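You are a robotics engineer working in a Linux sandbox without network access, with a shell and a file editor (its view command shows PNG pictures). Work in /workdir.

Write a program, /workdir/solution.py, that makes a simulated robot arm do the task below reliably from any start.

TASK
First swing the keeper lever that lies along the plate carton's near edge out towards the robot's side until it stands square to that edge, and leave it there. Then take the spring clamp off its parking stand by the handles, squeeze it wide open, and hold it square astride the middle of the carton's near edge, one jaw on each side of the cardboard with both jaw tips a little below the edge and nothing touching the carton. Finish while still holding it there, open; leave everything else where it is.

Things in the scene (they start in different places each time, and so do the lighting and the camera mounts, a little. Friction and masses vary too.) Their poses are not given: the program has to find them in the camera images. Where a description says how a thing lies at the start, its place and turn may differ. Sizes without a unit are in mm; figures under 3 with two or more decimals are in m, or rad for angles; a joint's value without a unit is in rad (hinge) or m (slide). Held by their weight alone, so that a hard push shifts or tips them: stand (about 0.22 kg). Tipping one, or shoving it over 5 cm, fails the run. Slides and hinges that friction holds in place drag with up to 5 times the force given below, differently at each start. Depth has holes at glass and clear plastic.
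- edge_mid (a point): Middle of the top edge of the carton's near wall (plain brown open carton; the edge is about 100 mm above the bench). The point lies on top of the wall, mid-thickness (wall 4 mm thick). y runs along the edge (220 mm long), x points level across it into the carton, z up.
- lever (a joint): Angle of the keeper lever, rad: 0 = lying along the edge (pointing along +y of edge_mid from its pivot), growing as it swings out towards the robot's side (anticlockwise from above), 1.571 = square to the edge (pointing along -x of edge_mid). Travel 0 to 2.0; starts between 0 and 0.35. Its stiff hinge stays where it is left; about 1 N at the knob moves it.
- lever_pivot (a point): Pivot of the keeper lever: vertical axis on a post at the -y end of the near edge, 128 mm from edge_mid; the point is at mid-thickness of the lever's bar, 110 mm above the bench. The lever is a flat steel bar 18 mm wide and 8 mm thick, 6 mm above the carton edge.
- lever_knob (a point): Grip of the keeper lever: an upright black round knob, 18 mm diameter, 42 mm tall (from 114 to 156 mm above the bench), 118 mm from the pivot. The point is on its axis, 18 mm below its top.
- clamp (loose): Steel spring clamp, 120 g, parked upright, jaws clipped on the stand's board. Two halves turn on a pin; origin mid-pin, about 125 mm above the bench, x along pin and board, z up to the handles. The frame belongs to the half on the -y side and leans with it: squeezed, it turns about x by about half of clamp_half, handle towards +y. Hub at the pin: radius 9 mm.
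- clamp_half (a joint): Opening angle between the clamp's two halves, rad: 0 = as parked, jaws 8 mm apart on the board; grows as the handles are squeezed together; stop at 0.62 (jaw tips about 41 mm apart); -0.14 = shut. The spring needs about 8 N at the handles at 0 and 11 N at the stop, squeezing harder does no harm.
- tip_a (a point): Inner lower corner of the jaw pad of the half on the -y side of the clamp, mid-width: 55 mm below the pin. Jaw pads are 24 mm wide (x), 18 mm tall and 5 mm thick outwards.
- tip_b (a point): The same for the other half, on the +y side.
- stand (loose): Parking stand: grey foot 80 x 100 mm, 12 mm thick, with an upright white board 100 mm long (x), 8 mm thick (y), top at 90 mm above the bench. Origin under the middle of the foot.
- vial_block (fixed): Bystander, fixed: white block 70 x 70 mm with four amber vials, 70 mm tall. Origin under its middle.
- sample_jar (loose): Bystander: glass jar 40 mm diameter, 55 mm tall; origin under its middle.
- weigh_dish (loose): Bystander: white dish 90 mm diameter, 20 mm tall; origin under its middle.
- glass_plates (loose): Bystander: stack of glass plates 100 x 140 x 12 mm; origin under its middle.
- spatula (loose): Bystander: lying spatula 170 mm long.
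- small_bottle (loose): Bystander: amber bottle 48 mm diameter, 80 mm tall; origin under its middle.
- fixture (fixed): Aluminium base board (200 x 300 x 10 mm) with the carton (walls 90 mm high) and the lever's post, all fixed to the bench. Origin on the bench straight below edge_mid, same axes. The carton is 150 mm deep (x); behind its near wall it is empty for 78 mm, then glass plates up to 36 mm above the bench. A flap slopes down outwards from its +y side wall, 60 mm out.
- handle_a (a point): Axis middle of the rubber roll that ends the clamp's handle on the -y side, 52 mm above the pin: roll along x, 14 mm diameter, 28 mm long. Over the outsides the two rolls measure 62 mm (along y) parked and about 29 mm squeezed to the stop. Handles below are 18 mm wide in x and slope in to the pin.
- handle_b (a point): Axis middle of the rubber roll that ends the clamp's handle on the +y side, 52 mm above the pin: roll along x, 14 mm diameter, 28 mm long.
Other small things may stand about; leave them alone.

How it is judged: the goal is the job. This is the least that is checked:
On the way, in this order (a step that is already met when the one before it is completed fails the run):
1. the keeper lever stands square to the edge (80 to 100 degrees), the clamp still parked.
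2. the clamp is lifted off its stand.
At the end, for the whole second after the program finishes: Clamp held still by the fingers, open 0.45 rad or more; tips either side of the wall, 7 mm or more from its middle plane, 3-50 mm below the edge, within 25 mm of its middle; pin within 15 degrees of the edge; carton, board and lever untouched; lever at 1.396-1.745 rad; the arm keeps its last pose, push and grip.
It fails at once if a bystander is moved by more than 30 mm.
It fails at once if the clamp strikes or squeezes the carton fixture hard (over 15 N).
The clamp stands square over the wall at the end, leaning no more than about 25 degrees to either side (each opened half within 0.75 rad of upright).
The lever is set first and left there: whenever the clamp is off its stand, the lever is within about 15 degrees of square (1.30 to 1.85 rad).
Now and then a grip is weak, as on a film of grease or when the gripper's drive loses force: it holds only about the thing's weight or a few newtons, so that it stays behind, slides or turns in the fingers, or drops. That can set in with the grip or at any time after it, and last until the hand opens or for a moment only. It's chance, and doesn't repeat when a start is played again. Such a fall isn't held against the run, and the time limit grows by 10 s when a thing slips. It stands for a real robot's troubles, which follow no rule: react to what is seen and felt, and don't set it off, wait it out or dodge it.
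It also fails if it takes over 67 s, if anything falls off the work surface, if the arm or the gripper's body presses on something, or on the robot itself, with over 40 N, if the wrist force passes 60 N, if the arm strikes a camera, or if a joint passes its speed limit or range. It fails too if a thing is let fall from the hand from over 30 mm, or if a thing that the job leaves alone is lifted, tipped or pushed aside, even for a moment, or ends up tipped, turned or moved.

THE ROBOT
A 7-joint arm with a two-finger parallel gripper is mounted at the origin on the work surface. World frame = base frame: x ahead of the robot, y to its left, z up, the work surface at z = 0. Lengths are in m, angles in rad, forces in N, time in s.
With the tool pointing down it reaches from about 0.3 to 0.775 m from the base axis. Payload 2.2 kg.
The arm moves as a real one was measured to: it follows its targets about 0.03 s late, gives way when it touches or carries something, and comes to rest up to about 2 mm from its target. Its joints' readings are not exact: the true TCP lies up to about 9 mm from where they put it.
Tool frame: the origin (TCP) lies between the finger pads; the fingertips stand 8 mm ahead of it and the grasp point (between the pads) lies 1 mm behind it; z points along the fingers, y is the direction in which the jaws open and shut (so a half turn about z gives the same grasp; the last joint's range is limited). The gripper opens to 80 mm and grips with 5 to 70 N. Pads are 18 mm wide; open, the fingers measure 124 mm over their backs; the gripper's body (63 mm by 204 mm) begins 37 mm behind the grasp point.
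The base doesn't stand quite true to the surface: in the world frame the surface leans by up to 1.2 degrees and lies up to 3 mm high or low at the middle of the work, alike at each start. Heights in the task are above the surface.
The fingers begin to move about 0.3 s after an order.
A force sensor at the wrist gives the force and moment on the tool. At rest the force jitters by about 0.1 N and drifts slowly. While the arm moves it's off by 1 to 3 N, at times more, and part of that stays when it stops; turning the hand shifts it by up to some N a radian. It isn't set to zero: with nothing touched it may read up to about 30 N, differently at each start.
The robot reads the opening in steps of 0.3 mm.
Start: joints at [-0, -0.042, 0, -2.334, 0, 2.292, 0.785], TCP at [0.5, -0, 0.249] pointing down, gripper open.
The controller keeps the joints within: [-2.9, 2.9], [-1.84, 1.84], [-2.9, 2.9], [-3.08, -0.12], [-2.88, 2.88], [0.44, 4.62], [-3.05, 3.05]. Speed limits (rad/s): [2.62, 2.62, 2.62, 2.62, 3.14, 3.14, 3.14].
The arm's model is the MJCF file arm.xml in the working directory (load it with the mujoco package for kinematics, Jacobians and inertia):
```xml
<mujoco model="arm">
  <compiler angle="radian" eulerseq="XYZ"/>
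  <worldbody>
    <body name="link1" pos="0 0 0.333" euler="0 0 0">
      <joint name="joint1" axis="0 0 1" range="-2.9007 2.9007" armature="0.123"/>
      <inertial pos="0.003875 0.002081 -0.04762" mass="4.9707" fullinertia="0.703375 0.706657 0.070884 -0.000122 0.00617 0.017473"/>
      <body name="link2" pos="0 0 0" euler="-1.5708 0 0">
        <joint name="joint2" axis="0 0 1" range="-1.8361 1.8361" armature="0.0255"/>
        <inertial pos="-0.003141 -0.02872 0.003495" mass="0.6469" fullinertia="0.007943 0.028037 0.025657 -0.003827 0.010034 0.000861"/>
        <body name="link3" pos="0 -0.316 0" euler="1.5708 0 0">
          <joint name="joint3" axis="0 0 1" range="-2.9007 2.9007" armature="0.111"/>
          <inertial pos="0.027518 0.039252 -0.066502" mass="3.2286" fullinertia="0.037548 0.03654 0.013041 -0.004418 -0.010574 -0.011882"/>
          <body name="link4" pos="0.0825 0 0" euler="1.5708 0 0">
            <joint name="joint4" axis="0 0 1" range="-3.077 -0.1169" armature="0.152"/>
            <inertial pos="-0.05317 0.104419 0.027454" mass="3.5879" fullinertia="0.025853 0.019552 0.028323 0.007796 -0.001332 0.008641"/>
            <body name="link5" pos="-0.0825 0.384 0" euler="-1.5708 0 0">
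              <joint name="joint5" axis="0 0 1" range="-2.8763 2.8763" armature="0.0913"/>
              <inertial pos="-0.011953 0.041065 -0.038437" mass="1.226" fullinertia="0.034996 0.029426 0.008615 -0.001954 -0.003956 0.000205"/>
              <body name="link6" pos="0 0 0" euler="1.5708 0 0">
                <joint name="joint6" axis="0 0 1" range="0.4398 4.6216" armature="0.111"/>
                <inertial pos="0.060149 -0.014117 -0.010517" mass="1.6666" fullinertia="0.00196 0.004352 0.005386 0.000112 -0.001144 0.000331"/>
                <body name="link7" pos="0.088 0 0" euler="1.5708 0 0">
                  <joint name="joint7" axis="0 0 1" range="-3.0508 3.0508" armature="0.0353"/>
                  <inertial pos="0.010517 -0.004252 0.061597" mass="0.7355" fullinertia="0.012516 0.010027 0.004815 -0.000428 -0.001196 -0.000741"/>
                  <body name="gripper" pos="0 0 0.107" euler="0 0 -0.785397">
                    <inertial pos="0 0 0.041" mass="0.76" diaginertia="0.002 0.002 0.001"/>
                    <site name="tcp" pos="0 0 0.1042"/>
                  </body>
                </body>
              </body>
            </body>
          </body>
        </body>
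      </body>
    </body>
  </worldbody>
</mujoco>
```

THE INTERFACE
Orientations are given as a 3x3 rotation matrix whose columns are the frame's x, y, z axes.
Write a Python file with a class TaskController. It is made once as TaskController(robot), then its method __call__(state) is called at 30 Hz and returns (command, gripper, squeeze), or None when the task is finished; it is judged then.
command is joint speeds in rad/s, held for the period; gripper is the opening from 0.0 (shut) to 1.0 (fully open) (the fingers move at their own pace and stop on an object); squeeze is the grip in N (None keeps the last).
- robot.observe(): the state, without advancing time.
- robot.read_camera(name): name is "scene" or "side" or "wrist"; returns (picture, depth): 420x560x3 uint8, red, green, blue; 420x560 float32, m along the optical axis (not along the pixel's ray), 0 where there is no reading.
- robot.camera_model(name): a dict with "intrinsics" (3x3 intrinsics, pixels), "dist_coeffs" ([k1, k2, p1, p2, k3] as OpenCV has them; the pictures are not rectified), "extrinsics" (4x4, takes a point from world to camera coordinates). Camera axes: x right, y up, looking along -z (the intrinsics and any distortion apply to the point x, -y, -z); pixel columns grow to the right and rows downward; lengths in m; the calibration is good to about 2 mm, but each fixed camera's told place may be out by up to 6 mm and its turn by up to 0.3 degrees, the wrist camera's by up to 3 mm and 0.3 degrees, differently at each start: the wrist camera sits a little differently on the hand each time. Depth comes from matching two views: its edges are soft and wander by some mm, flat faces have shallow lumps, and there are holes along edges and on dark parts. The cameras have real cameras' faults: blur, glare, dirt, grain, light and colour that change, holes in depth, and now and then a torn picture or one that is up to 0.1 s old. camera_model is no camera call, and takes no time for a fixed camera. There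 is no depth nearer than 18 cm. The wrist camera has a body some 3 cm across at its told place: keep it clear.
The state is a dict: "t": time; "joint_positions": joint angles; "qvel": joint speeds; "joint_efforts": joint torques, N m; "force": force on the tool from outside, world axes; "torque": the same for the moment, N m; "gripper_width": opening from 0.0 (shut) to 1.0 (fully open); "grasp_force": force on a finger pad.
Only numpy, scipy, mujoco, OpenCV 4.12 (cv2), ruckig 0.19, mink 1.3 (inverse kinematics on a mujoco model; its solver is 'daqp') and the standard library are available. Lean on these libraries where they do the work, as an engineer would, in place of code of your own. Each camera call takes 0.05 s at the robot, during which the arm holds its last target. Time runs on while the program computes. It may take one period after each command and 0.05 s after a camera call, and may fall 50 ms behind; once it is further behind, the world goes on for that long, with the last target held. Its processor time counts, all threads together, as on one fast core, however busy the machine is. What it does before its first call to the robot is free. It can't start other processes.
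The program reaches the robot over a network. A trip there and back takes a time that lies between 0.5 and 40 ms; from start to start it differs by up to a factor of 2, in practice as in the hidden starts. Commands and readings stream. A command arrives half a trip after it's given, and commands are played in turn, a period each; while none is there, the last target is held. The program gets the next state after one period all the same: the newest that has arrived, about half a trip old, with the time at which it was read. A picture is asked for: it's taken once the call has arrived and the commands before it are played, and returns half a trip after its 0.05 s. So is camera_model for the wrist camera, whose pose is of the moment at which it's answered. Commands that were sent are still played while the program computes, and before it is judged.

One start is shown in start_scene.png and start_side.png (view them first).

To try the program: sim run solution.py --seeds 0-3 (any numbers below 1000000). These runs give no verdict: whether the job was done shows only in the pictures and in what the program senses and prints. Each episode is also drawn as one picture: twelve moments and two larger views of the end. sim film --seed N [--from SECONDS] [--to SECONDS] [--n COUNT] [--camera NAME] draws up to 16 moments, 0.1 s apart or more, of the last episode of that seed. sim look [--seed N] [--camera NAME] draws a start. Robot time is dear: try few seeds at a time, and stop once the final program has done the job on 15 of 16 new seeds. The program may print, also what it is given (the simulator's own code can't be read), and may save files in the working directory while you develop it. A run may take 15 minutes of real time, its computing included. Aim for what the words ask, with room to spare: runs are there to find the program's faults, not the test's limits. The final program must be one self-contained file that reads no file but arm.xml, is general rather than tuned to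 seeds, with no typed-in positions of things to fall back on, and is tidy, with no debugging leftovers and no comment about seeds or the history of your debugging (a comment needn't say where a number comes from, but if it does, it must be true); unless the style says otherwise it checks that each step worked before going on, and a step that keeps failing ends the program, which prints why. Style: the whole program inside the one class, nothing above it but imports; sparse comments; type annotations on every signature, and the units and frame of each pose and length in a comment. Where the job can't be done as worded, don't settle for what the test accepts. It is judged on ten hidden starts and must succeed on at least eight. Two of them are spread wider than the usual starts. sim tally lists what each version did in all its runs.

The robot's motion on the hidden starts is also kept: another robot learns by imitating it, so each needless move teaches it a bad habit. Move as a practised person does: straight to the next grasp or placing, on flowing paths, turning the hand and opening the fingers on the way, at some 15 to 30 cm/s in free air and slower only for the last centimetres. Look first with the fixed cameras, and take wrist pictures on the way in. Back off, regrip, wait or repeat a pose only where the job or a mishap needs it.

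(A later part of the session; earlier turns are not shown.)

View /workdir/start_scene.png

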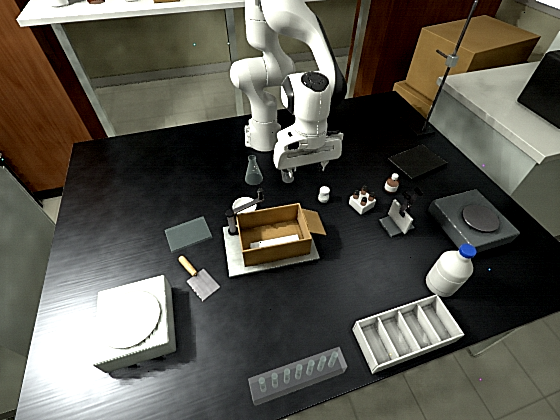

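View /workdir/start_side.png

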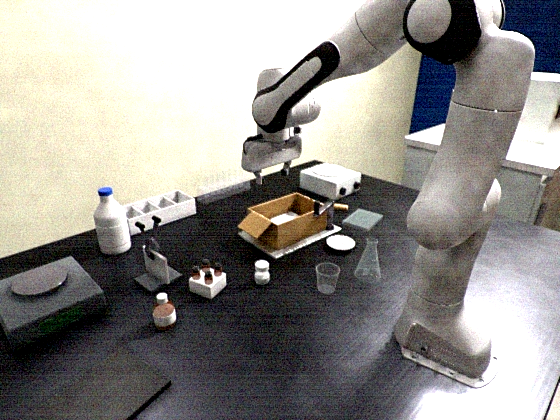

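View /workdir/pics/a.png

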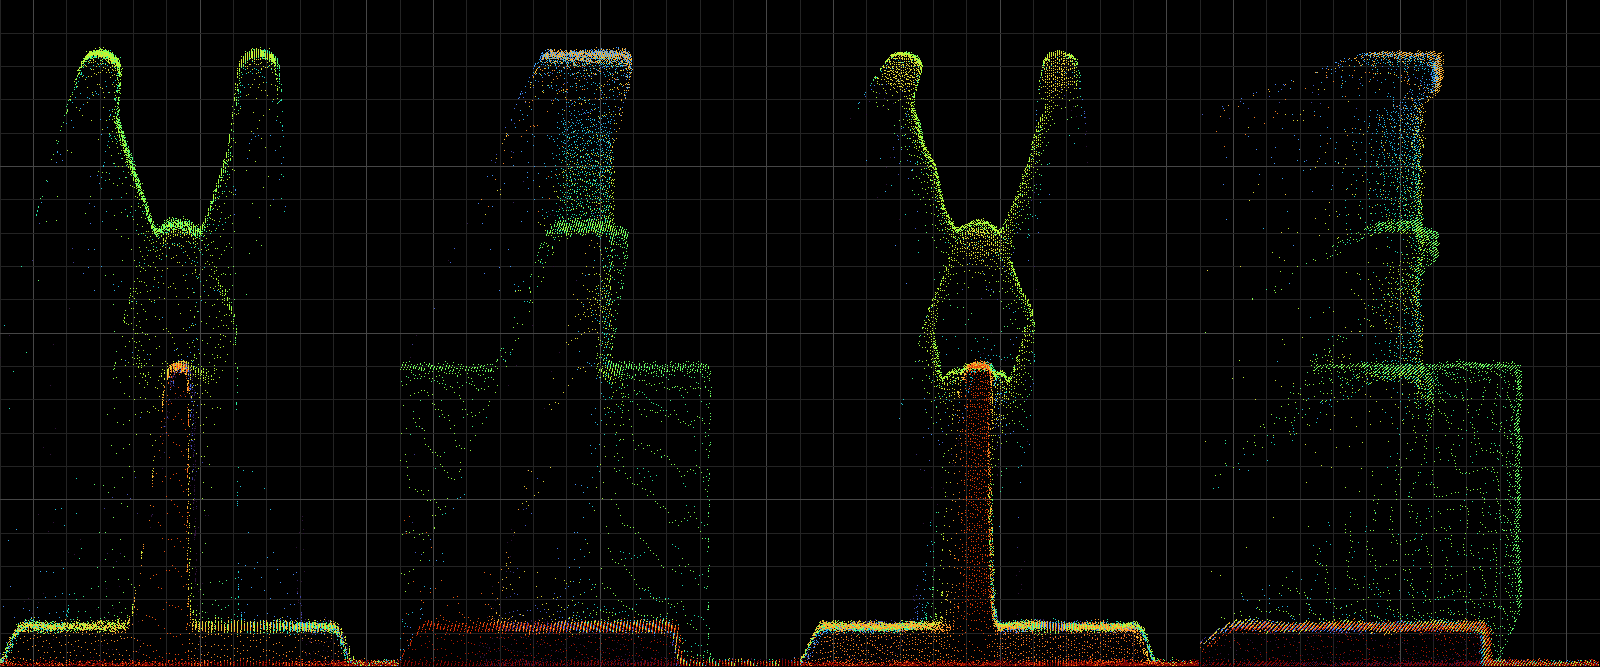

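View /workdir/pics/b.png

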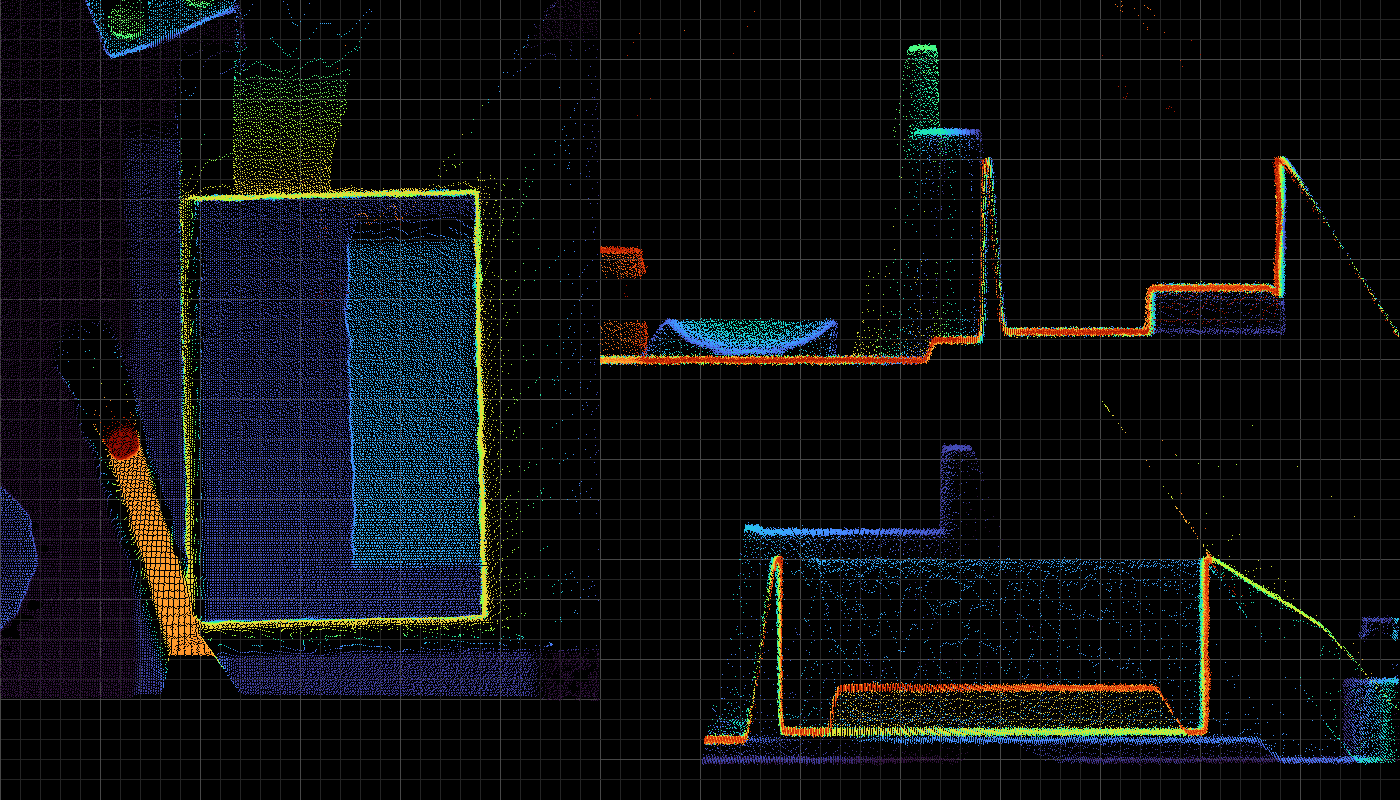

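```bash
cd /workdir; cat > solution.py <<'E'
from collections.abc import Callable, Generator, Sequence
from typing import Any

import cv2
import mink
import mujoco
import numpy as np
import ruckig
from scipy import ndimage
from scipy.interpolate import BSpline
from scipy.spatial import cKDTree
from scipy.spatial.transform import Rotation, Slerp


class TaskController:
    """Swings the keeper lever out, then holds the opened clamp astride the carton's edge.

    Lengths are in m, angles in rad, forces in N and times in s. A pose is a 4x4 matrix, in the
    world frame unless its comment names another. The fixture and stand frames are the task's;
    the clamp frame is at mid-pin, x along the pin, z midway between the handles.
    """

    Steps = Generator[np.ndarray, None, Any]  # yields joint speeds, one set per period

    DT = 1 / 30
    STROKE = 0.080  # m between the open fingers
    DOWN = np.diag([1.0, -1.0, -1.0, 1.0])  # pose of a downward tool in an upright frame

    EDGE_Z = 0.100  # m, fixture frame
    PIVOT_Y = -0.128  # m, fixture frame
    LEVER_ARM = 0.118  # m, pivot to knob
    KNOB_GRIP_Z = 0.140  # m, fixture frame
    PIN_Z = 0.125  # m, stand frame
    GRIP_Z = 0.052  # m, clamp frame: where the TCP takes the handles
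    FULL_OPEN = 0.62  # rad between the clamp's halves
    TIP_DEPTH = 0.016  # m, jaw tips below the edge at the end

    def __init__(self, robot: Any) -> None:
        cv2.setNumThreads(1)
        self.robot = robot
        model = mujoco.MjModel.from_xml_path("arm.xml")
        self.target = mink.Configuration(model)
        self.measured = mink.Configuration(model)
        self.reach = mink.FrameTask("tcp", "site", position_cost=1.0, orientation_cost=0.3)
        self.posture = mink.PostureTask(model, cost=2e-3)
        self.limits = [mink.ConfigurationLimit(model, min_distance_from_limits=0.05)]
        self.rng = np.random.default_rng(0)
        self.carton_shape = self._carton_shape()
        self.parked_shape = self._clamp_shape(0.0)
        self.open_shape = self._clamp_shape(self.FULL_OPEN)

        self.state = robot.observe()
        self.target.update(self.state["joint_positions"])
        self.posture.set_target(self.state["joint_positions"])
        self.opening, self.squeeze = self.STROKE, 20.0  # m, N
        self.cameras = {name: robot.camera_model(name) for name in ("scene", "side", "wrist")}
        self.rays = {name: self._rays(camera) for name, camera in self.cameras.items()}
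        # Pose of the wrist camera in the tool frame.
        self.mount = np.linalg.inv(self.cameras["wrist"]["extrinsics"] @ self._tcp())
        self.steps = self._job()

    def __call__(self, state: dict[str, Any]) -> tuple[np.ndarray, float, float] | None:
        self.state = state
        try:
            return next(self.steps), self.opening / self.STROKE, self.squeeze
        except StopIteration:
            return None
        except RuntimeError as reason:
            print(f"Stopped at {state['t']:.1f} s: {reason}")
            return None

    # ---- the job ----

    def _job(self) -> Steps:
        self._survey()
        yield from self._swing_lever()
        yield from self._take_clamp()
        yield from self._straddle()

    def _knob_grip(self, angle: float, rise: float = 0.0) -> np.ndarray:
        """Tool pose `rise` m above the knob's grip at this lever angle, jaws across the lever."""
        return (self.fixture @ self._pose(y=self.PIVOT_Y, yaw=angle)
                @ self._pose(y=self.LEVER_ARM, z=self.KNOB_GRIP_Z + rise, yaw=-np.pi / 2) @ self.DOWN)

    def _swing_lever(self) -> Steps:
        self.opening = 0.045
        yield from self._move(self._knob_grip(self.lever, rise=0.13))
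        points, eye = self._look("wrist")
        self.fixture, self.lever = self._fit_fixture(points, eye)
        yield from self._move(self._knob_grip(self.lever), grip=(0.0, 15.0))
        yield from self._until(lambda: self._width() < 0.022 and self.state["grasp_force"] > 3, 1.5)
        arc = np.linspace(self.lever, np.pi / 2, 12)
        yield from self._move(self._knob_grip(arc[-1]), [self._knob_grip(a)[:3, 3] for a in arc[1:-1]],
                              speed=0.18, grip=(self.STROKE, 15.0))
        yield from self._until(lambda: self._width() > 0.024, 1.5)

    def _take_clamp(self) -> Steps:
        view = self._handier(self.clamp @ self._pose(z=self.GRIP_Z + 0.115) @ self.DOWN)
        here = self._aim()[:3, 3]
        yield from self._move(view, [here + [0, 0, 0.05], here + [0, 0, 0.13]])
        points, eye = self._look("wrist")
        self.clamp = self._fit_clamp(points, eye)
        yield from self._move(self._handier(self.clamp @ self._pose(z=self.GRIP_Z) @ self.DOWN), grip=(0.0, 50.0))
        yield from self._until(lambda: self._width() < 0.032 and self.state["grasp_force"] > 15, 2.0)

    def _straddle(self) -> Steps:
        goal = self._handier(self.fixture @ self._pose(z=self.EDGE_Z - self.TIP_DEPTH + 0.104, yaw=np.pi / 2) @ self.DOWN)
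        above = goal @ self._pose(z=-0.06)
        here = self._aim()[:3, 3]
        yield from self._move(above, [here + [0, 0, 0.05], here + [0, 0, 0.09]])
        points, eye = self._look("wrist")
        self._fit_fixture(points, eye)
        yield from self._move(goal, speed=0.08)
        yield from self._until(lambda: False, 0.2)
        self._look("wrist"); self._look("side"); self._look("scene")

    # ---- motion ----

    @staticmethod
    def _pose(x: float = 0.0, y: float = 0.0, z: float = 0.0,
              roll: float = 0.0, pitch: float = 0.0, yaw: float = 0.0) -> np.ndarray:
        pose = np.eye(4)
        pose[:3, :3] = Rotation.from_euler("xyz", [roll, pitch, yaw]).as_matrix()
        pose[:3, 3] = x, y, z
        return pose

    @staticmethod
    def _into(frame: np.ndarray, points: np.ndarray) -> np.ndarray:
        """Points (m) expressed in `frame`, given in the frame that it is posed in."""
        return (points - frame[:3, 3]) @ frame[:3, :3]

    def _tcp(self) -> np.ndarray:
        self.measured.update(self.state["joint_positions"])
        return self.measured.get_transform_frame_to_world("tcp", "site").as_matrix()

    def _aim(self) -> np.ndarray:
        return self.target.get_transform_frame_to_world("tcp", "site").as_matrix()

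    def _width(self) -> float:
        return self.state["gripper_width"] * self.STROKE

    def _handier(self, tool: np.ndarray) -> np.ndarray:
        """The tool pose or its half turn, whichever the last joint reaches sooner within its range."""
        def cost(pose: np.ndarray) -> float:
            turn = self._aim()[:3, :3].T @ pose[:3, :3]
            turn = np.arctan2(turn[1, 0] - turn[0, 1], turn[0, 0] + turn[1, 1])
            swing = np.arctan2(pose[1, 3], pose[0, 3]) - np.arctan2(*self._aim()[1::-1, 3])
            return abs(turn) + 10 * (abs(self.target.q[6] + turn + swing) > 2.8)
        return min(tool, tool @ self._pose(yaw=np.pi), key=cost)

    def _track(self, tool: np.ndarray) -> np.ndarray:
        """Joint speeds that bring the arm's target to this tool pose in one period."""
        start = self.target.q.copy()
        self.reach.set_target(mink.SE3.from_matrix(tool))
        for _ in range(2):
            step = mink.solve_ik(self.target, [self.reach, self.posture], self.DT, "daqp",
                                 damping=1e-4, limits=self.limits)
            self.target.integrate_inplace(step, self.DT)
        speeds = (self.target.q - start) / self.DT
        speeds /= max(1.0, np.abs(speeds).max() / 2.2)
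        self.target.update(start + speeds * self.DT)
        return speeds

    def _move(self, goal: np.ndarray, via: Sequence[np.ndarray] = (), speed: float = 0.28,
              grip: tuple[float, float] | None = None,
              abort: Callable[[], bool] | None = None) -> Steps:
        """Glides to the tool pose `goal` along a spline drawn towards the `via` points (m, world).

        `grip` (opening in m, squeeze in N) is ordered so that the fingers start as the hand arrives.
        """
        start = self._aim()
        control = np.array([start[:3, 3], *via, goal[:3, 3]])
        degree = min(3, len(control) - 1)
        knots = np.r_[[0] * degree, np.linspace(0, 1, len(control) - degree + 1), [1] * degree]
        path = BSpline(knots, control, degree)(np.linspace(0, 1, 300))
        run = np.r_[0, np.cumsum(np.linalg.norm(np.diff(path, axis=0), axis=1) + 1e-9)]
        ends = Rotation.from_matrix([start[:3, :3], goal[:3, :3]])
        turn = Slerp([0, 1], ends)
        length = max(run[-1], 0.17 * (ends[0].inv() * ends[1]).magnitude() * speed / 0.28, 1e-4)

        request, timing = ruckig.InputParameter(1), ruckig.Trajectory(1)
        request.target_position = [length]
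        request.max_velocity, request.max_acceleration, request.max_jerk = [speed], [0.7], [3.0]
        ruckig.Ruckig(1).calculate(request, timing)
        for t in np.arange(self.DT, timing.duration + self.DT, self.DT):
            share = np.clip(timing.at_time(min(t, timing.duration))[0][0] / length, 0, 1)
            tool = np.eye(4)
            tool[:3, :3] = turn(share).as_matrix()
            tool[:3, 3] = [np.interp(share * run[-1], run, axis) for axis in path.T]
            if grip and t > timing.duration - 0.25:
                self.opening, self.squeeze = grip
            yield self._track(tool)
        return True

    def _until(self, done: Callable[[], bool], timeout: float) -> Steps:
        for _ in range(round(timeout / self.DT)):
            if done():
                return True
            yield np.zeros(7)
        return done()

    # ---- shapes: rows of surface point (m) and outward normal ----

    @staticmethod
    def _bar(a: Sequence[float], b: Sequence[float], radius: float, width: float) -> np.ndarray:
        """The yz segment a-b, thickened by `radius` and extruded `width` along x (all in m)."""
        step = 0.0012
        a, b = np.array(a), np.array(b)
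        grid = np.mgrid[tuple(slice(lo - radius - step, hi + radius + 2 * step, step)
                              for lo, hi in zip(np.minimum(a, b), np.maximum(a, b)))].reshape(2, -1).T
        foot = a + np.clip((grid - a) @ (b - a) / ((b - a) @ (b - a) + 1e-12), 0, 1)[:, None] * (b - a)
        gap = np.linalg.norm(grid - foot, axis=1)
        rim = np.abs(gap - radius) < 0.6 * step
        normal = (grid - foot)[rim] / gap[rim, None]
        outline, cap = foot[rim] + radius * normal, grid[gap < radius]
        rows = [np.c_[np.full(len(outline), x), outline, np.zeros(len(outline)), normal]
                for x in np.linspace(-width / 2, width / 2, round(width / step) + 1)]
        rows += [np.c_[np.full(len(cap), side * width / 2), cap, np.tile([side, 0, 0], (len(cap), 1))]
                 for side in (-1, 1)]
        return np.vstack(rows)

    @staticmethod
    def _placed(pose: np.ndarray, shape: np.ndarray) -> np.ndarray:
        return np.c_[shape[:, :3] @ pose[:3, :3].T + pose[:3, 3], shape[:, 3:] @ pose[:3, :3].T]

    def _clamp_shape(self, opening: float) -> np.ndarray:
        """The clamp at this opening (rad), in the clamp frame."""
        half = np.vstack([
            self._bar((0.024, 0.052), (0.024, 0.052), 0.007, 0.028),  # roll
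            self._bar((0.005, 0.008), (0.022, 0.046), 0.0025, 0.018),  # handle
            self._bar((0.006, -0.007), (0.014, -0.022), 0.0025, 0.018),  # shoulder
            self._bar((0.014, -0.022), (0.010, -0.042), 0.0025, 0.018),  # jaw
            self._bar((0.0065, -0.0395), (0.0065, -0.0525), 0.0025, 0.024)])  # pad
        half = self._placed(self._pose(roll=opening / 2), half)
        return np.vstack([half, self._placed(self._pose(yaw=np.pi), half), self._bar((0, 0), (0, 0), 0.009, 0.026)])

    def _carton_shape(self) -> np.ndarray:
        """The upper part of the carton's four walls, in the fixture frame."""
        walls = [(self._pose(x=x, yaw=np.pi / 2), 0.220) for x in (0.0, 0.146)]
        walls += [(self._pose(x=0.073, y=y), 0.150) for y in (-0.108, 0.108)]
        return np.vstack([self._placed(pose, self._bar((0, 0.06), (0, self.EDGE_Z - 0.002), 0.002, length))
                          for pose, length in walls])

    # ---- perception ----

    @staticmethod
    def _rays(camera: dict[str, np.ndarray]) -> np.ndarray:
        """Each pixel's ray at 1 m of depth, in the camera frame."""
        pixels = np.mgrid[0:420, 0:560][::-1].reshape(2, -1).T.astype(np.float32)
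        x, y = cv2.undistortPoints(pixels[:, None], camera["intrinsics"], camera["dist_coeffs"])[:, 0].T
        return np.stack([x, -y, -np.ones_like(x)], axis=1).reshape(420, 560, 3)

    def _look(self, name: str) -> tuple[np.ndarray, np.ndarray]:
        """The points that a camera sees and its own position (m, world)."""
        depth = self.robot.read_camera(name)[1]
        valid = depth > 0
        if name == "wrist":
            self.state = self.robot.observe()
            camera = self._tcp() @ self.mount
            box = np.ones((3, 3), np.uint8)
            valid &= cv2.dilate(depth, box) - cv2.erode(np.where(valid, depth, 9), box) < 0.03 * depth
        else:
            camera = np.linalg.inv(self.cameras[name]["extrinsics"])
        camera = camera.astype(np.float32)
        keep = np.flatnonzero(valid)
        points = self.rays[name].reshape(-1, 3)[keep] * depth.ravel()[keep, None]
        return points @ camera[:3, :3].T + camera[:3, 3], camera[:3, 3]

    def _centre_wrist_camera(self) -> None:
        """Corrects the camera's sideways place by the open fingers, which are holes in its depth."""
        holes = (self.robot.read_camera("wrist")[1] == 0).astype(np.uint8)
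        holes = cv2.morphologyEx(holes, cv2.MORPH_OPEN, np.ones((9, 9), np.uint8))
        rays = self.rays["wrist"]
        # Fingertips in the camera frame, then the pixels at which they should appear.
        tips = self._into(self.mount, np.array([[0, -self.STROKE / 2, 0], [0, self.STROKE / 2, 0]]))
        pixels = (tips * [1, -1, -1]) @ self.cameras["wrist"]["intrinsics"].T
        (left, row), (right, _) = (pixels[:, :2] / pixels[:, 2:]).astype(int)
        shifts = []
        for line, ray in zip(holes[row - 20:row + 20], rays[row - 20:row + 20, :, 0]):
            a = ray[left - 20 + np.argmin(line[left - 20:])]
            b = ray[right + 20 - np.argmin(line[right + 20::-1])]
            shifts.append(self.STROKE * (a + b) / 2 / (b - a) - tips[:, 0].mean())
        if abs(np.median(shifts)) < 0.004:
            self.mount = self.mount @ self._pose(x=-np.median(shifts))

    def _bench(self, points: np.ndarray) -> np.ndarray:
        """Pose of the bench top as these points show it, with its origin under the base."""
        points = points[::7]
        points = points[(np.abs(points[:, 2]) < 0.035) & (np.hypot(points[:, 0] - 0.5, points[:, 1]) < 0.55)]
        if len(points) < 300:
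            raise RuntimeError("the bench is not in view")
        points = points[self.rng.integers(len(points), size=2000)].astype(float)
        terms, height = np.c_[points[:, :2], np.ones(len(points))], points[:, 2]
        triples = self.rng.integers(len(points), size=(100, 3))
        planes = (np.linalg.pinv(terms[triples]) @ height[triples, None])[..., 0]
        misfit = height - planes @ terms.T
        votes = (np.abs(misfit) < 0.002).sum(1) - 2 * (misfit < -0.005).sum(1)
        plane = planes[np.argmax(votes)]
        for _ in range(3):
            near = np.abs(terms @ plane - height) < 0.003
            plane = np.linalg.lstsq(terms[near], height[near], rcond=None)[0]
        return self._pose(z=plane[2], roll=plane[1], pitch=-plane[0])

    def _on_bench(self, bench: np.ndarray, pose: np.ndarray, height: float = 0.0) -> np.ndarray:
        """The pose stood upright, `height` m above the bench."""
        local = np.linalg.inv(bench) @ pose
        return bench @ self._pose(*local[:2, 3], height, yaw=np.arctan2(local[1, 0], local[0, 0]))

    def _align(self, points: np.ndarray, eye: np.ndarray, shape: np.ndarray, pose: np.ndarray,
               free: Sequence[int], reach: float = 0.02) -> tuple[np.ndarray, float]:
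        """Fits the shape to points seen from `eye`, moving it in the `free` ones of its own
        x, y, z, roll, pitch, yaw. Returns its pose and the share of the points that lie on it."""
        if len(points) < 30:
            return pose, 0.0
        points = points[::len(points) // 1000 + 1]
        shape = shape[((self._into(pose, eye) - shape[:, :3]) * shape[:, 3:]).sum(1) > 0]
        tree = cKDTree(shape[:, :3], balanced_tree=False, compact_nodes=False)
        for gate in np.geomspace(reach, 0.004, 10):
            local = self._into(pose, points)
            gap, index = tree.query(local, distance_upper_bound=gate, eps=0.05)
            near = gap < gate
            local, gap, match = local[near], gap[near], shape[index[near]]
            offset = local - match[:, :3]
            normal = np.where(gap[:, None] > 0.0015, offset / (gap[:, None] + 1e-9), match[:, 3:])
            rows = np.c_[normal, np.cross(local, normal)][:, free]
            weighted = rows.T * (1 - (gap / gate) ** 2) ** 2
            damping = np.diag(np.array([1, 1, 1, 1e-3, 1e-3, 1e-3])[list(free)])
            step = np.zeros(6)
            step[list(free)] = np.linalg.solve(weighted @ rows + damping, weighted @ (offset * normal).sum(1))
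            pose = pose @ self._pose(*step)
        return pose, float((gap < 0.003).sum() / len(points))

    def _survey(self) -> None:
        """Finds the fixture, the lever and the parked clamp with the fixed cameras."""
        self._centre_wrist_camera()
        clouds = [self._look(name)[0] for name in ("scene", "side")]
        benches = [self._bench(cloud) for cloud in clouds]
        points = np.vstack([self._into(bench.astype(np.float32), cloud) for bench, cloud in zip(benches, clouds)])
        points = points[(points[:, 2] > 0.03) & (points[:, 2] < 0.23)]
        fixture = self._find_carton(points)
        self.lever = self._lever_angle(self._into(fixture, points), 0.012)
        self.fixture = benches[0] @ fixture
        self.clamp = benches[0] @ self._find_stand(points, fixture) @ self._pose(z=self.PIN_Z)

    def _find_carton(self, points: np.ndarray) -> np.ndarray:
        """Pose of the fixture, from the outline of the carton's rim. Points and pose: bench frame."""
        cell = 0.005
        rim = points[(points[:, 2] > 0.07) & (points[:, 2] < self.EDGE_Z + 0.005)]
        seen = (np.histogram2d(rim[:, 0], rim[:, 1], (180, 280), ((0.1, 1.0), (-0.7, 0.7)))[0] > 0).astype(np.float32)
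        u, v = np.mgrid[-32:33, -32:33] * cell
        found = []
        for yaw in np.radians(np.arange(-90, 90, 5)):
            x, y = u * np.cos(yaw) + v * np.sin(yaw), v * np.cos(yaw) - u * np.sin(yaw)
            gap = np.abs(np.maximum(np.abs(x) - 0.073, np.abs(y) - 0.108))
            outline = np.exp(-(gap / 0.008) ** 2) - 0.35 * ((gap > 0.012) & (gap < 0.03))
            _, score, _, (j, i) = cv2.minMaxLoc(cv2.filter2D(seen, -1, outline, borderType=cv2.BORDER_CONSTANT))
            found.append((score, 0.1 + (i + 0.5) * cell, -0.7 + (j + 0.5) * cell, yaw))
        score, x, y, yaw = max(found)
        if score < 100:
            raise RuntimeError("the carton is not to be seen")
        yaw += np.pi * (x * np.cos(yaw) + y * np.sin(yaw) < 0)
        return self._pose(x, y, yaw=yaw) @ self._pose(x=-0.073)

    def _find_stand(self, points: np.ndarray, fixture: np.ndarray) -> np.ndarray:
        """Pose of the stand, as an upright board with the clamp on top. Points and poses: bench frame."""
        cell = 0.005
        x, y, _ = self._into(fixture, points).T
        radius = np.hypot(points[:, 0], points[:, 1])
        points = points[(radius > 0.2) & (radius < 0.95) & ((np.abs(x - 0.05) > 0.12) | (np.abs(y + 0.015) > 0.135))]
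        tall = points[(points[:, 2] > 0.11) & (points[:, 2] < 0.19)]
        density = ndimage.gaussian_filter(np.histogram2d(tall[:, 0], tall[:, 1], (170, 320), ((0, 0.85), (-0.8, 0.8)))[0], 3)
        yaws = np.radians(np.arange(-90, 90, 3))[:, None]
        found = [(0.0, 0.0, 0.0, 0.0)]
        for peak in np.argwhere((density == ndimage.maximum_filter(density, 9)) & (density > 0.08)):
            centre = (peak + 0.5) * cell + [0, -0.8]
            near = points[np.hypot(*(points[:, :2] - centre).T) < 0.07] - [*centre, 0]
            u, v, z = near[::len(near) // 600 + 1].T
            x, y = np.abs(u * np.cos(yaws) + v * np.sin(yaws)), np.abs(v * np.cos(yaws) - u * np.sin(yaws))
            board = ((x < 0.058) & (z < 0.095)) * np.exp(-(y / 0.012) ** 2)
            clamp = (x < 0.022) & (y < 0.02 + 0.4 * np.maximum(z - self.PIN_Z, 0)) & (z > 0.095) & (z < 0.19)
            score = 2 * np.sqrt(board.mean(1) * clamp.mean(1)) * (board + clamp).mean(1)
            score *= np.exp(-30 * (z > 0.195).mean()) * min(1.0, len(z) / 200)
            found.append((score.max(), *centre, yaws[score.argmax(), 0]))
        score, x, y, yaw = max(found)
        if score < 0.15:
            raise RuntimeError("the parked clamp is not to be seen")
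        return self._pose(x, y, yaw=yaw)

    def _lever_angle(self, points: np.ndarray, blur: float) -> float:
        """The lever's angle from points in the fixture frame, which may be `blur` m out."""
        x, y, z = (points[(points[:, 2] > 0.108) & (points[:, 2] < 0.162)] - [0, self.PIVOT_Y, 0]).T
        radius = np.hypot(x, y)
        on = (radius > 0.06) & (radius < self.LEVER_ARM + 0.015)
        angle, radius = np.arctan2(-x, y)[on], radius[on]
        tries = np.arange(-0.1, 2.1, 0.04)
        votes = (np.abs(angle - tries[:, None]) * radius < 0.009 + blur).sum(1)
        if votes.max() < 15:
            raise RuntimeError("the lever is not to be seen")
        on = np.abs(angle - tries[votes.argmax()]) * radius < 0.013 + blur
        return float(np.median(angle[on]))

    def _fit_fixture(self, points: np.ndarray, eye: np.ndarray) -> tuple[np.ndarray, float]:
        """Pose of the fixture and the lever's angle in one camera's points."""
        fixture = self._on_bench(self._bench(points), self.fixture)
        x, y, z = self._into(fixture.astype(np.float32), points).T
        walls = (z > 0.06) & (z < self.EDGE_Z + 0.003) & (np.abs(x - 0.073) < 0.1) & (np.abs(y) < 0.125)
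        fixture, share = self._align(points[walls], eye, self.carton_shape, fixture, (0, 1, 5))
        self.share = share
        return fixture, self._lever_angle(self._into(fixture, points[z > 0.105]), 0.002)

    def _fit_clamp(self, points: np.ndarray, eye: np.ndarray) -> np.ndarray:
        """Pose of the parked clamp."""
        clamp = self._on_bench(self._bench(points), self.clamp, self.PIN_Z)
        x, y, z = self._into(clamp.astype(np.float32), points).T
        points = points[(z > -0.028) & (z < 0.08) & (np.hypot(x, y) < 0.06)]
        clamp, _ = self._align(points, eye, self.parked_shape, clamp, (0, 1, 5), 0.03)
        clamp, share = self._align(points, eye, self.parked_shape, clamp, range(6), 0.008)
        self.share = share
        return clamp
E
cat > dev/t2.py <<'E'
import sys,pickle,glob,time;sys.path.insert(0,'.')
from solution import *
np.set_printoptions(suppress=True,linewidth=200)
def p6(T): return np.r_[T[:3,3]*1e3,Rotation.from_matrix(T[:3,:3]).as_euler('xyz',degrees=True)].round(1)
class R:
    def __init__(s,d): s.d=d;s.tag='start'
    def observe(s): return s.d[s.tag,'wrist'][2]
    def camera_model(s,n): return s.d[s.tag,n][1]
    def read_camera(s,n): return s.d[s.tag,n][0]
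if __name__=='__main__':
  for n in range(8):
    g=pickle.load(open(f'data/g{n}.pkl','rb'))
    for i in (0,1):
      c=TaskController(R({('start',k):(g[k][i],g[k+'_m'],g['s0']) for k in('scene','side','wrist')}));t=time.time();c._survey();t=time.time()-t
      F,l=c._fit_fixture(*c._look('scene'))
      print(n,p6(c.mount)[1],p6(c.fixture)[[0,1,5]],round(c.lever,2),p6(c.clamp)[[0,1,5]],round(t,2),p6(F)[[0,1,5]],round(l,2),round(c.share,2))
  for f in sorted(glob.glob('data/w*.pkl')):
    r=R(pickle.load(open(f,'rb')));c=TaskController(r);c._survey();print(f,p6(c.fixture),c.lever,p6(c.clamp))
    for r.tag in('knob','knob2'):
        t=time.time();P,e=c._look('wrist');F,l=c._fit_fixture(P,e);print(p6(F),l,c.share,time.time()-t)
        L=c._into(F,P);x,y,z=L.T;k=L[z>.152].mean(0)-[0,c.PIVOT_Y,0]
        print('   near',np.median(x[(abs(z-.099)<.002)&(abs(x)<.008)&(y>.02)&(y<.09)]),'far',np.median(x[(abs(z-.07)<.02)&(abs(x-.145)<.008)&(abs(y)<.09)]),'side',[np.median(y[(abs(z-.07)<.02)&(abs(x-.07)<.05)&(abs(y-s)<.006)]) for s in(-.106,.106)],'knob',np.hypot(*k[:2]),np.arctan2(-k[0],k[1]))
    for r.tag in('clamp','clamp2','near','obl'):
        t=time.time();C=c._fit_clamp(*c._look('wrist'));print(r.tag,p6(C),p6(C@c._pose(z=.052))[:3],c.share,time.time()-t)
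E
OMP_NUM_THREADS=1 python dev/t2.py
```

```text
0 -14.2 [556.9 -23.6 -15. ] 0.31 [389.5 359.8  24. ] 0.18 [553.4 -30.4 -13.9] 0.27 0.72
0 -14.1 [556.9 -23.6 -15. ] 0.32 [384.5 365.   30. ] 0.18 [553.3 -28.9 -14.1] 0.28 0.7
1 -13.2 [ 575.5 -184.8  -10. ] 0.21 [543.8 299.6 -33. ] 0.17 [ 572.8 -184.9  -11.5] 0.18 0.64
1 -13.3 [ 575.5 -184.8  -10. ] 0.21 [543.7 299.5 -33. ] 0.18 [ 573.2 -183.9  -11.6] 0.19 0.64
2 -13.2 [ 559.7 -128.8    5. ] 0.01 [403.7 300.7  24. ] 0.17 [ 560.2 -128.1    2.4] -0.01 0.72
2 -13.2 [ 559.7 -128.8    5. ] 0.04 [403.7 300.7  21. ] 0.17 [ 560.3 -128.3    2.4] -0.02 0.72
3 -12.9 [ 580.5 -124.8  -10. ] 0.2 [444.2 340.1  -6. ] 0.16 [ 579.5 -123.   -11.7] 0.19 0.67
3 -13.1 [ 580.5 -124.8  -10. ] 0.21 [449.2 340.4  -9. ] 0.15 [ 579.7 -122.8  -12. ] 0.19 0.67
4 -10.9 [ 535.6 -140.1   10. ] 0.11 [528.7 150.   -3. ] 0.16 [ 536.6 -143.1   12.7] 0.09 0.73
4 -11.1 [ 535.6 -140.2   10. ] 0.09 [528.7 145.1   6. ] 0.16 [ 537.2 -143.6   13.1] 0.09 0.69
5 -12.4 [ 645.5 -149.8  -10. ] 0.12 [574.2 170.4  27. ] 0.18 [ 638.7 -153.8   -7.7] 0.09 0.7
5 -12.2 [ 644.7 -156.1   -5. ] 0.15 [574.1 170.3  24. ] 0.17 [ 638.3 -154.5   -7.6] 0.09 0.69
6 -13.7 [564.7  -1.1  -5. ] -0.01 [349.1 365.7 -27. ] 0.19 [565.7  -1.7  -6.7] -0.03 0.71
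6 -13.9 [564.7  -1.1  -5. ] -0.0 [349.1 365.6 -27. ] 0.2 [566.1  -2.6  -6.4] -0.01 0.71
7 -13.8 [684.8   8.9  -5. ] 0.33 [558.6 325.4  -0. ] 0.19 [688.4   1.7  -3.1] 0.33 0.65
7 -13.7 [684.8   8.9  -5. ] 0.33 [558.4 320.4  -6. ] 0.21 [689.1   2.   -3. ] 0.32 0.7
data/w534.pkl [ 535.6 -140.1   -7.     1.2    0.3   10. ] 0.08996420391045579 [528.7 150.  123.8   1.1   0.6  -3. ]
[ 531.1 -144.8   -7.4    1.2    1.1   12.9] 0.13367763567340776 0.9547325102880658 0.042250871658325195
   near -0.002333972417104122 far 0.14404597055788482 side [np.float64(-0.11122263208697075), np.float64(0.10585933080113906)] knob 0.11727007205482443 0.13621976539402034
[ 531.2 -144.8   -7.4    1.2    1.1   12.9] 0.13169082910181745 0.95 0.040665626525878906
   near -0.0021753097977522742 far 0.14399867785915482 side [np.float64(-0.11143466161679114), np.float64(0.10586408965057759)] knob 0.11719962069584061 0.12931558617812977
clamp [526.3 146.5 122.3   0.5   1.5   0.7] [527.7 146.  174.3] 0.8946162657502864 0.051412105560302734
clamp2 [526.2 146.7 122.3   0.6   1.8   1.4] [527.9 146.2 174.2] 0.8896174863387978 0.05240511894226074
near [528.1 148.6 120.2  -2.5   0.2  -1.4] [528.3 150.9 172.2] 0.8536312849162011 0.05798912048339844
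obl [529.4 148.  124.5   0.    1.6   0.3] [530.8 148.  176.5] 0.9384010484927916 0.045532941818237305
data/w555.pkl [556.9 -23.6   8.2   0.9   1.2 -15. ] 0.31038805455908647 [384.5 364.8 144.    1.5   0.2  30. ]
[551.8 -31.3  -5.6   0.4   1.3 -13.9] 0.30755728696247786 0.9544072948328267 0.04214787483215332
   near -0.0024624830402154452 far 0.14396937913299315 side [np.float64(nan), np.float64(0.10592875634522084)] knob 0.11681981741111519 0.30059185666635935
[551.6 -31.2  -5.6   0.4   1.3 -13.9] 0.3079311157929696 0.9526209677419355 0.03998541831970215
   near -0.002001711988073541 far 0.14403653280117584 side [np.float64(nan), np.float64(0.10594747311619412)] knob 0.1169358597868513 0.3019660092915743
clamp [381.7 358.2 127.9   0.8   1.4  29.2] [383.2 358.2 179.8] 0.917617237008872 0.04783368110656738
clamp2 [382.  358.1 127.9   0.6   1.4  28.9] [383.4 358.3 179.9] 0.9281210592686002 0.048058509826660156
near [382.6 360.2 126.    6.6  -0.2  29.5] [385.3 354.9 177.7] 0.9196326061997704 0.05217242240905762
obl [384.  361.1 130.6   1.1   1.1  28.5] [385.4 360.7 182.6] 0.9510939510939511 0.0452117919921875
data/w565.pkl [564.7  -6.1  -1.    0.7   0.8  -5. ] 0.004384302543335217 [344.1 360.7 131.7   0.3   1.  -33. ]
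[559.6  -8.5  -6.4   0.5   1.5  -6.4] 0.04037578313922681 0.9530612244897959 0.04051041603088379
   near -0.0013833094958191812 far 0.144015659760513 side [np.float64(nan), np.float64(0.10592243985363936)] knob 0.11708267917366644 0.03811388211583276
[559.8  -8.5  -6.4   0.5   1.5  -6.4] 0.042887108427134946 0.9537987679671458 0.04036521911621094
   near -0.0019321687086096188 far 0.14399847757285922 side [np.float64(nan), np.float64(0.1059672124972205)] knob 0.11647603112290733 0.041146635882812345
clamp [349.3 357.4 126.9  -0.4   1.5 -27.5] [350.6 357.1 178.9] 0.9177215189873418 0.05385231971740723
clamp2 [349.8 357.  126.9  -0.5   1.3 -28.3] [351.  356.9 178.9] 0.9241803278688525 0.05298662185668945
near [350.4 357.8 125.1   4.9   0.7 -27.4] [349.  353.6 176.9] 0.9279279279279279 0.05027365684509277
obl [348.3 358.4 125.2   0.6   1.8 -27.1] [349.5 357.2 177.2] 0.9475446428571429 0.050153493881225586
numpy/_core/fromnumeric.py:3860: RuntimeWarning: Mean of empty slice.
  return _methods._mean(a, axis=axis, dtype=dtype,
numpy/_core/_methods.py:144: RuntimeWarning: invalid value encountered in scalar divide
  ret = ret.dtype.type(ret / rcount)
```

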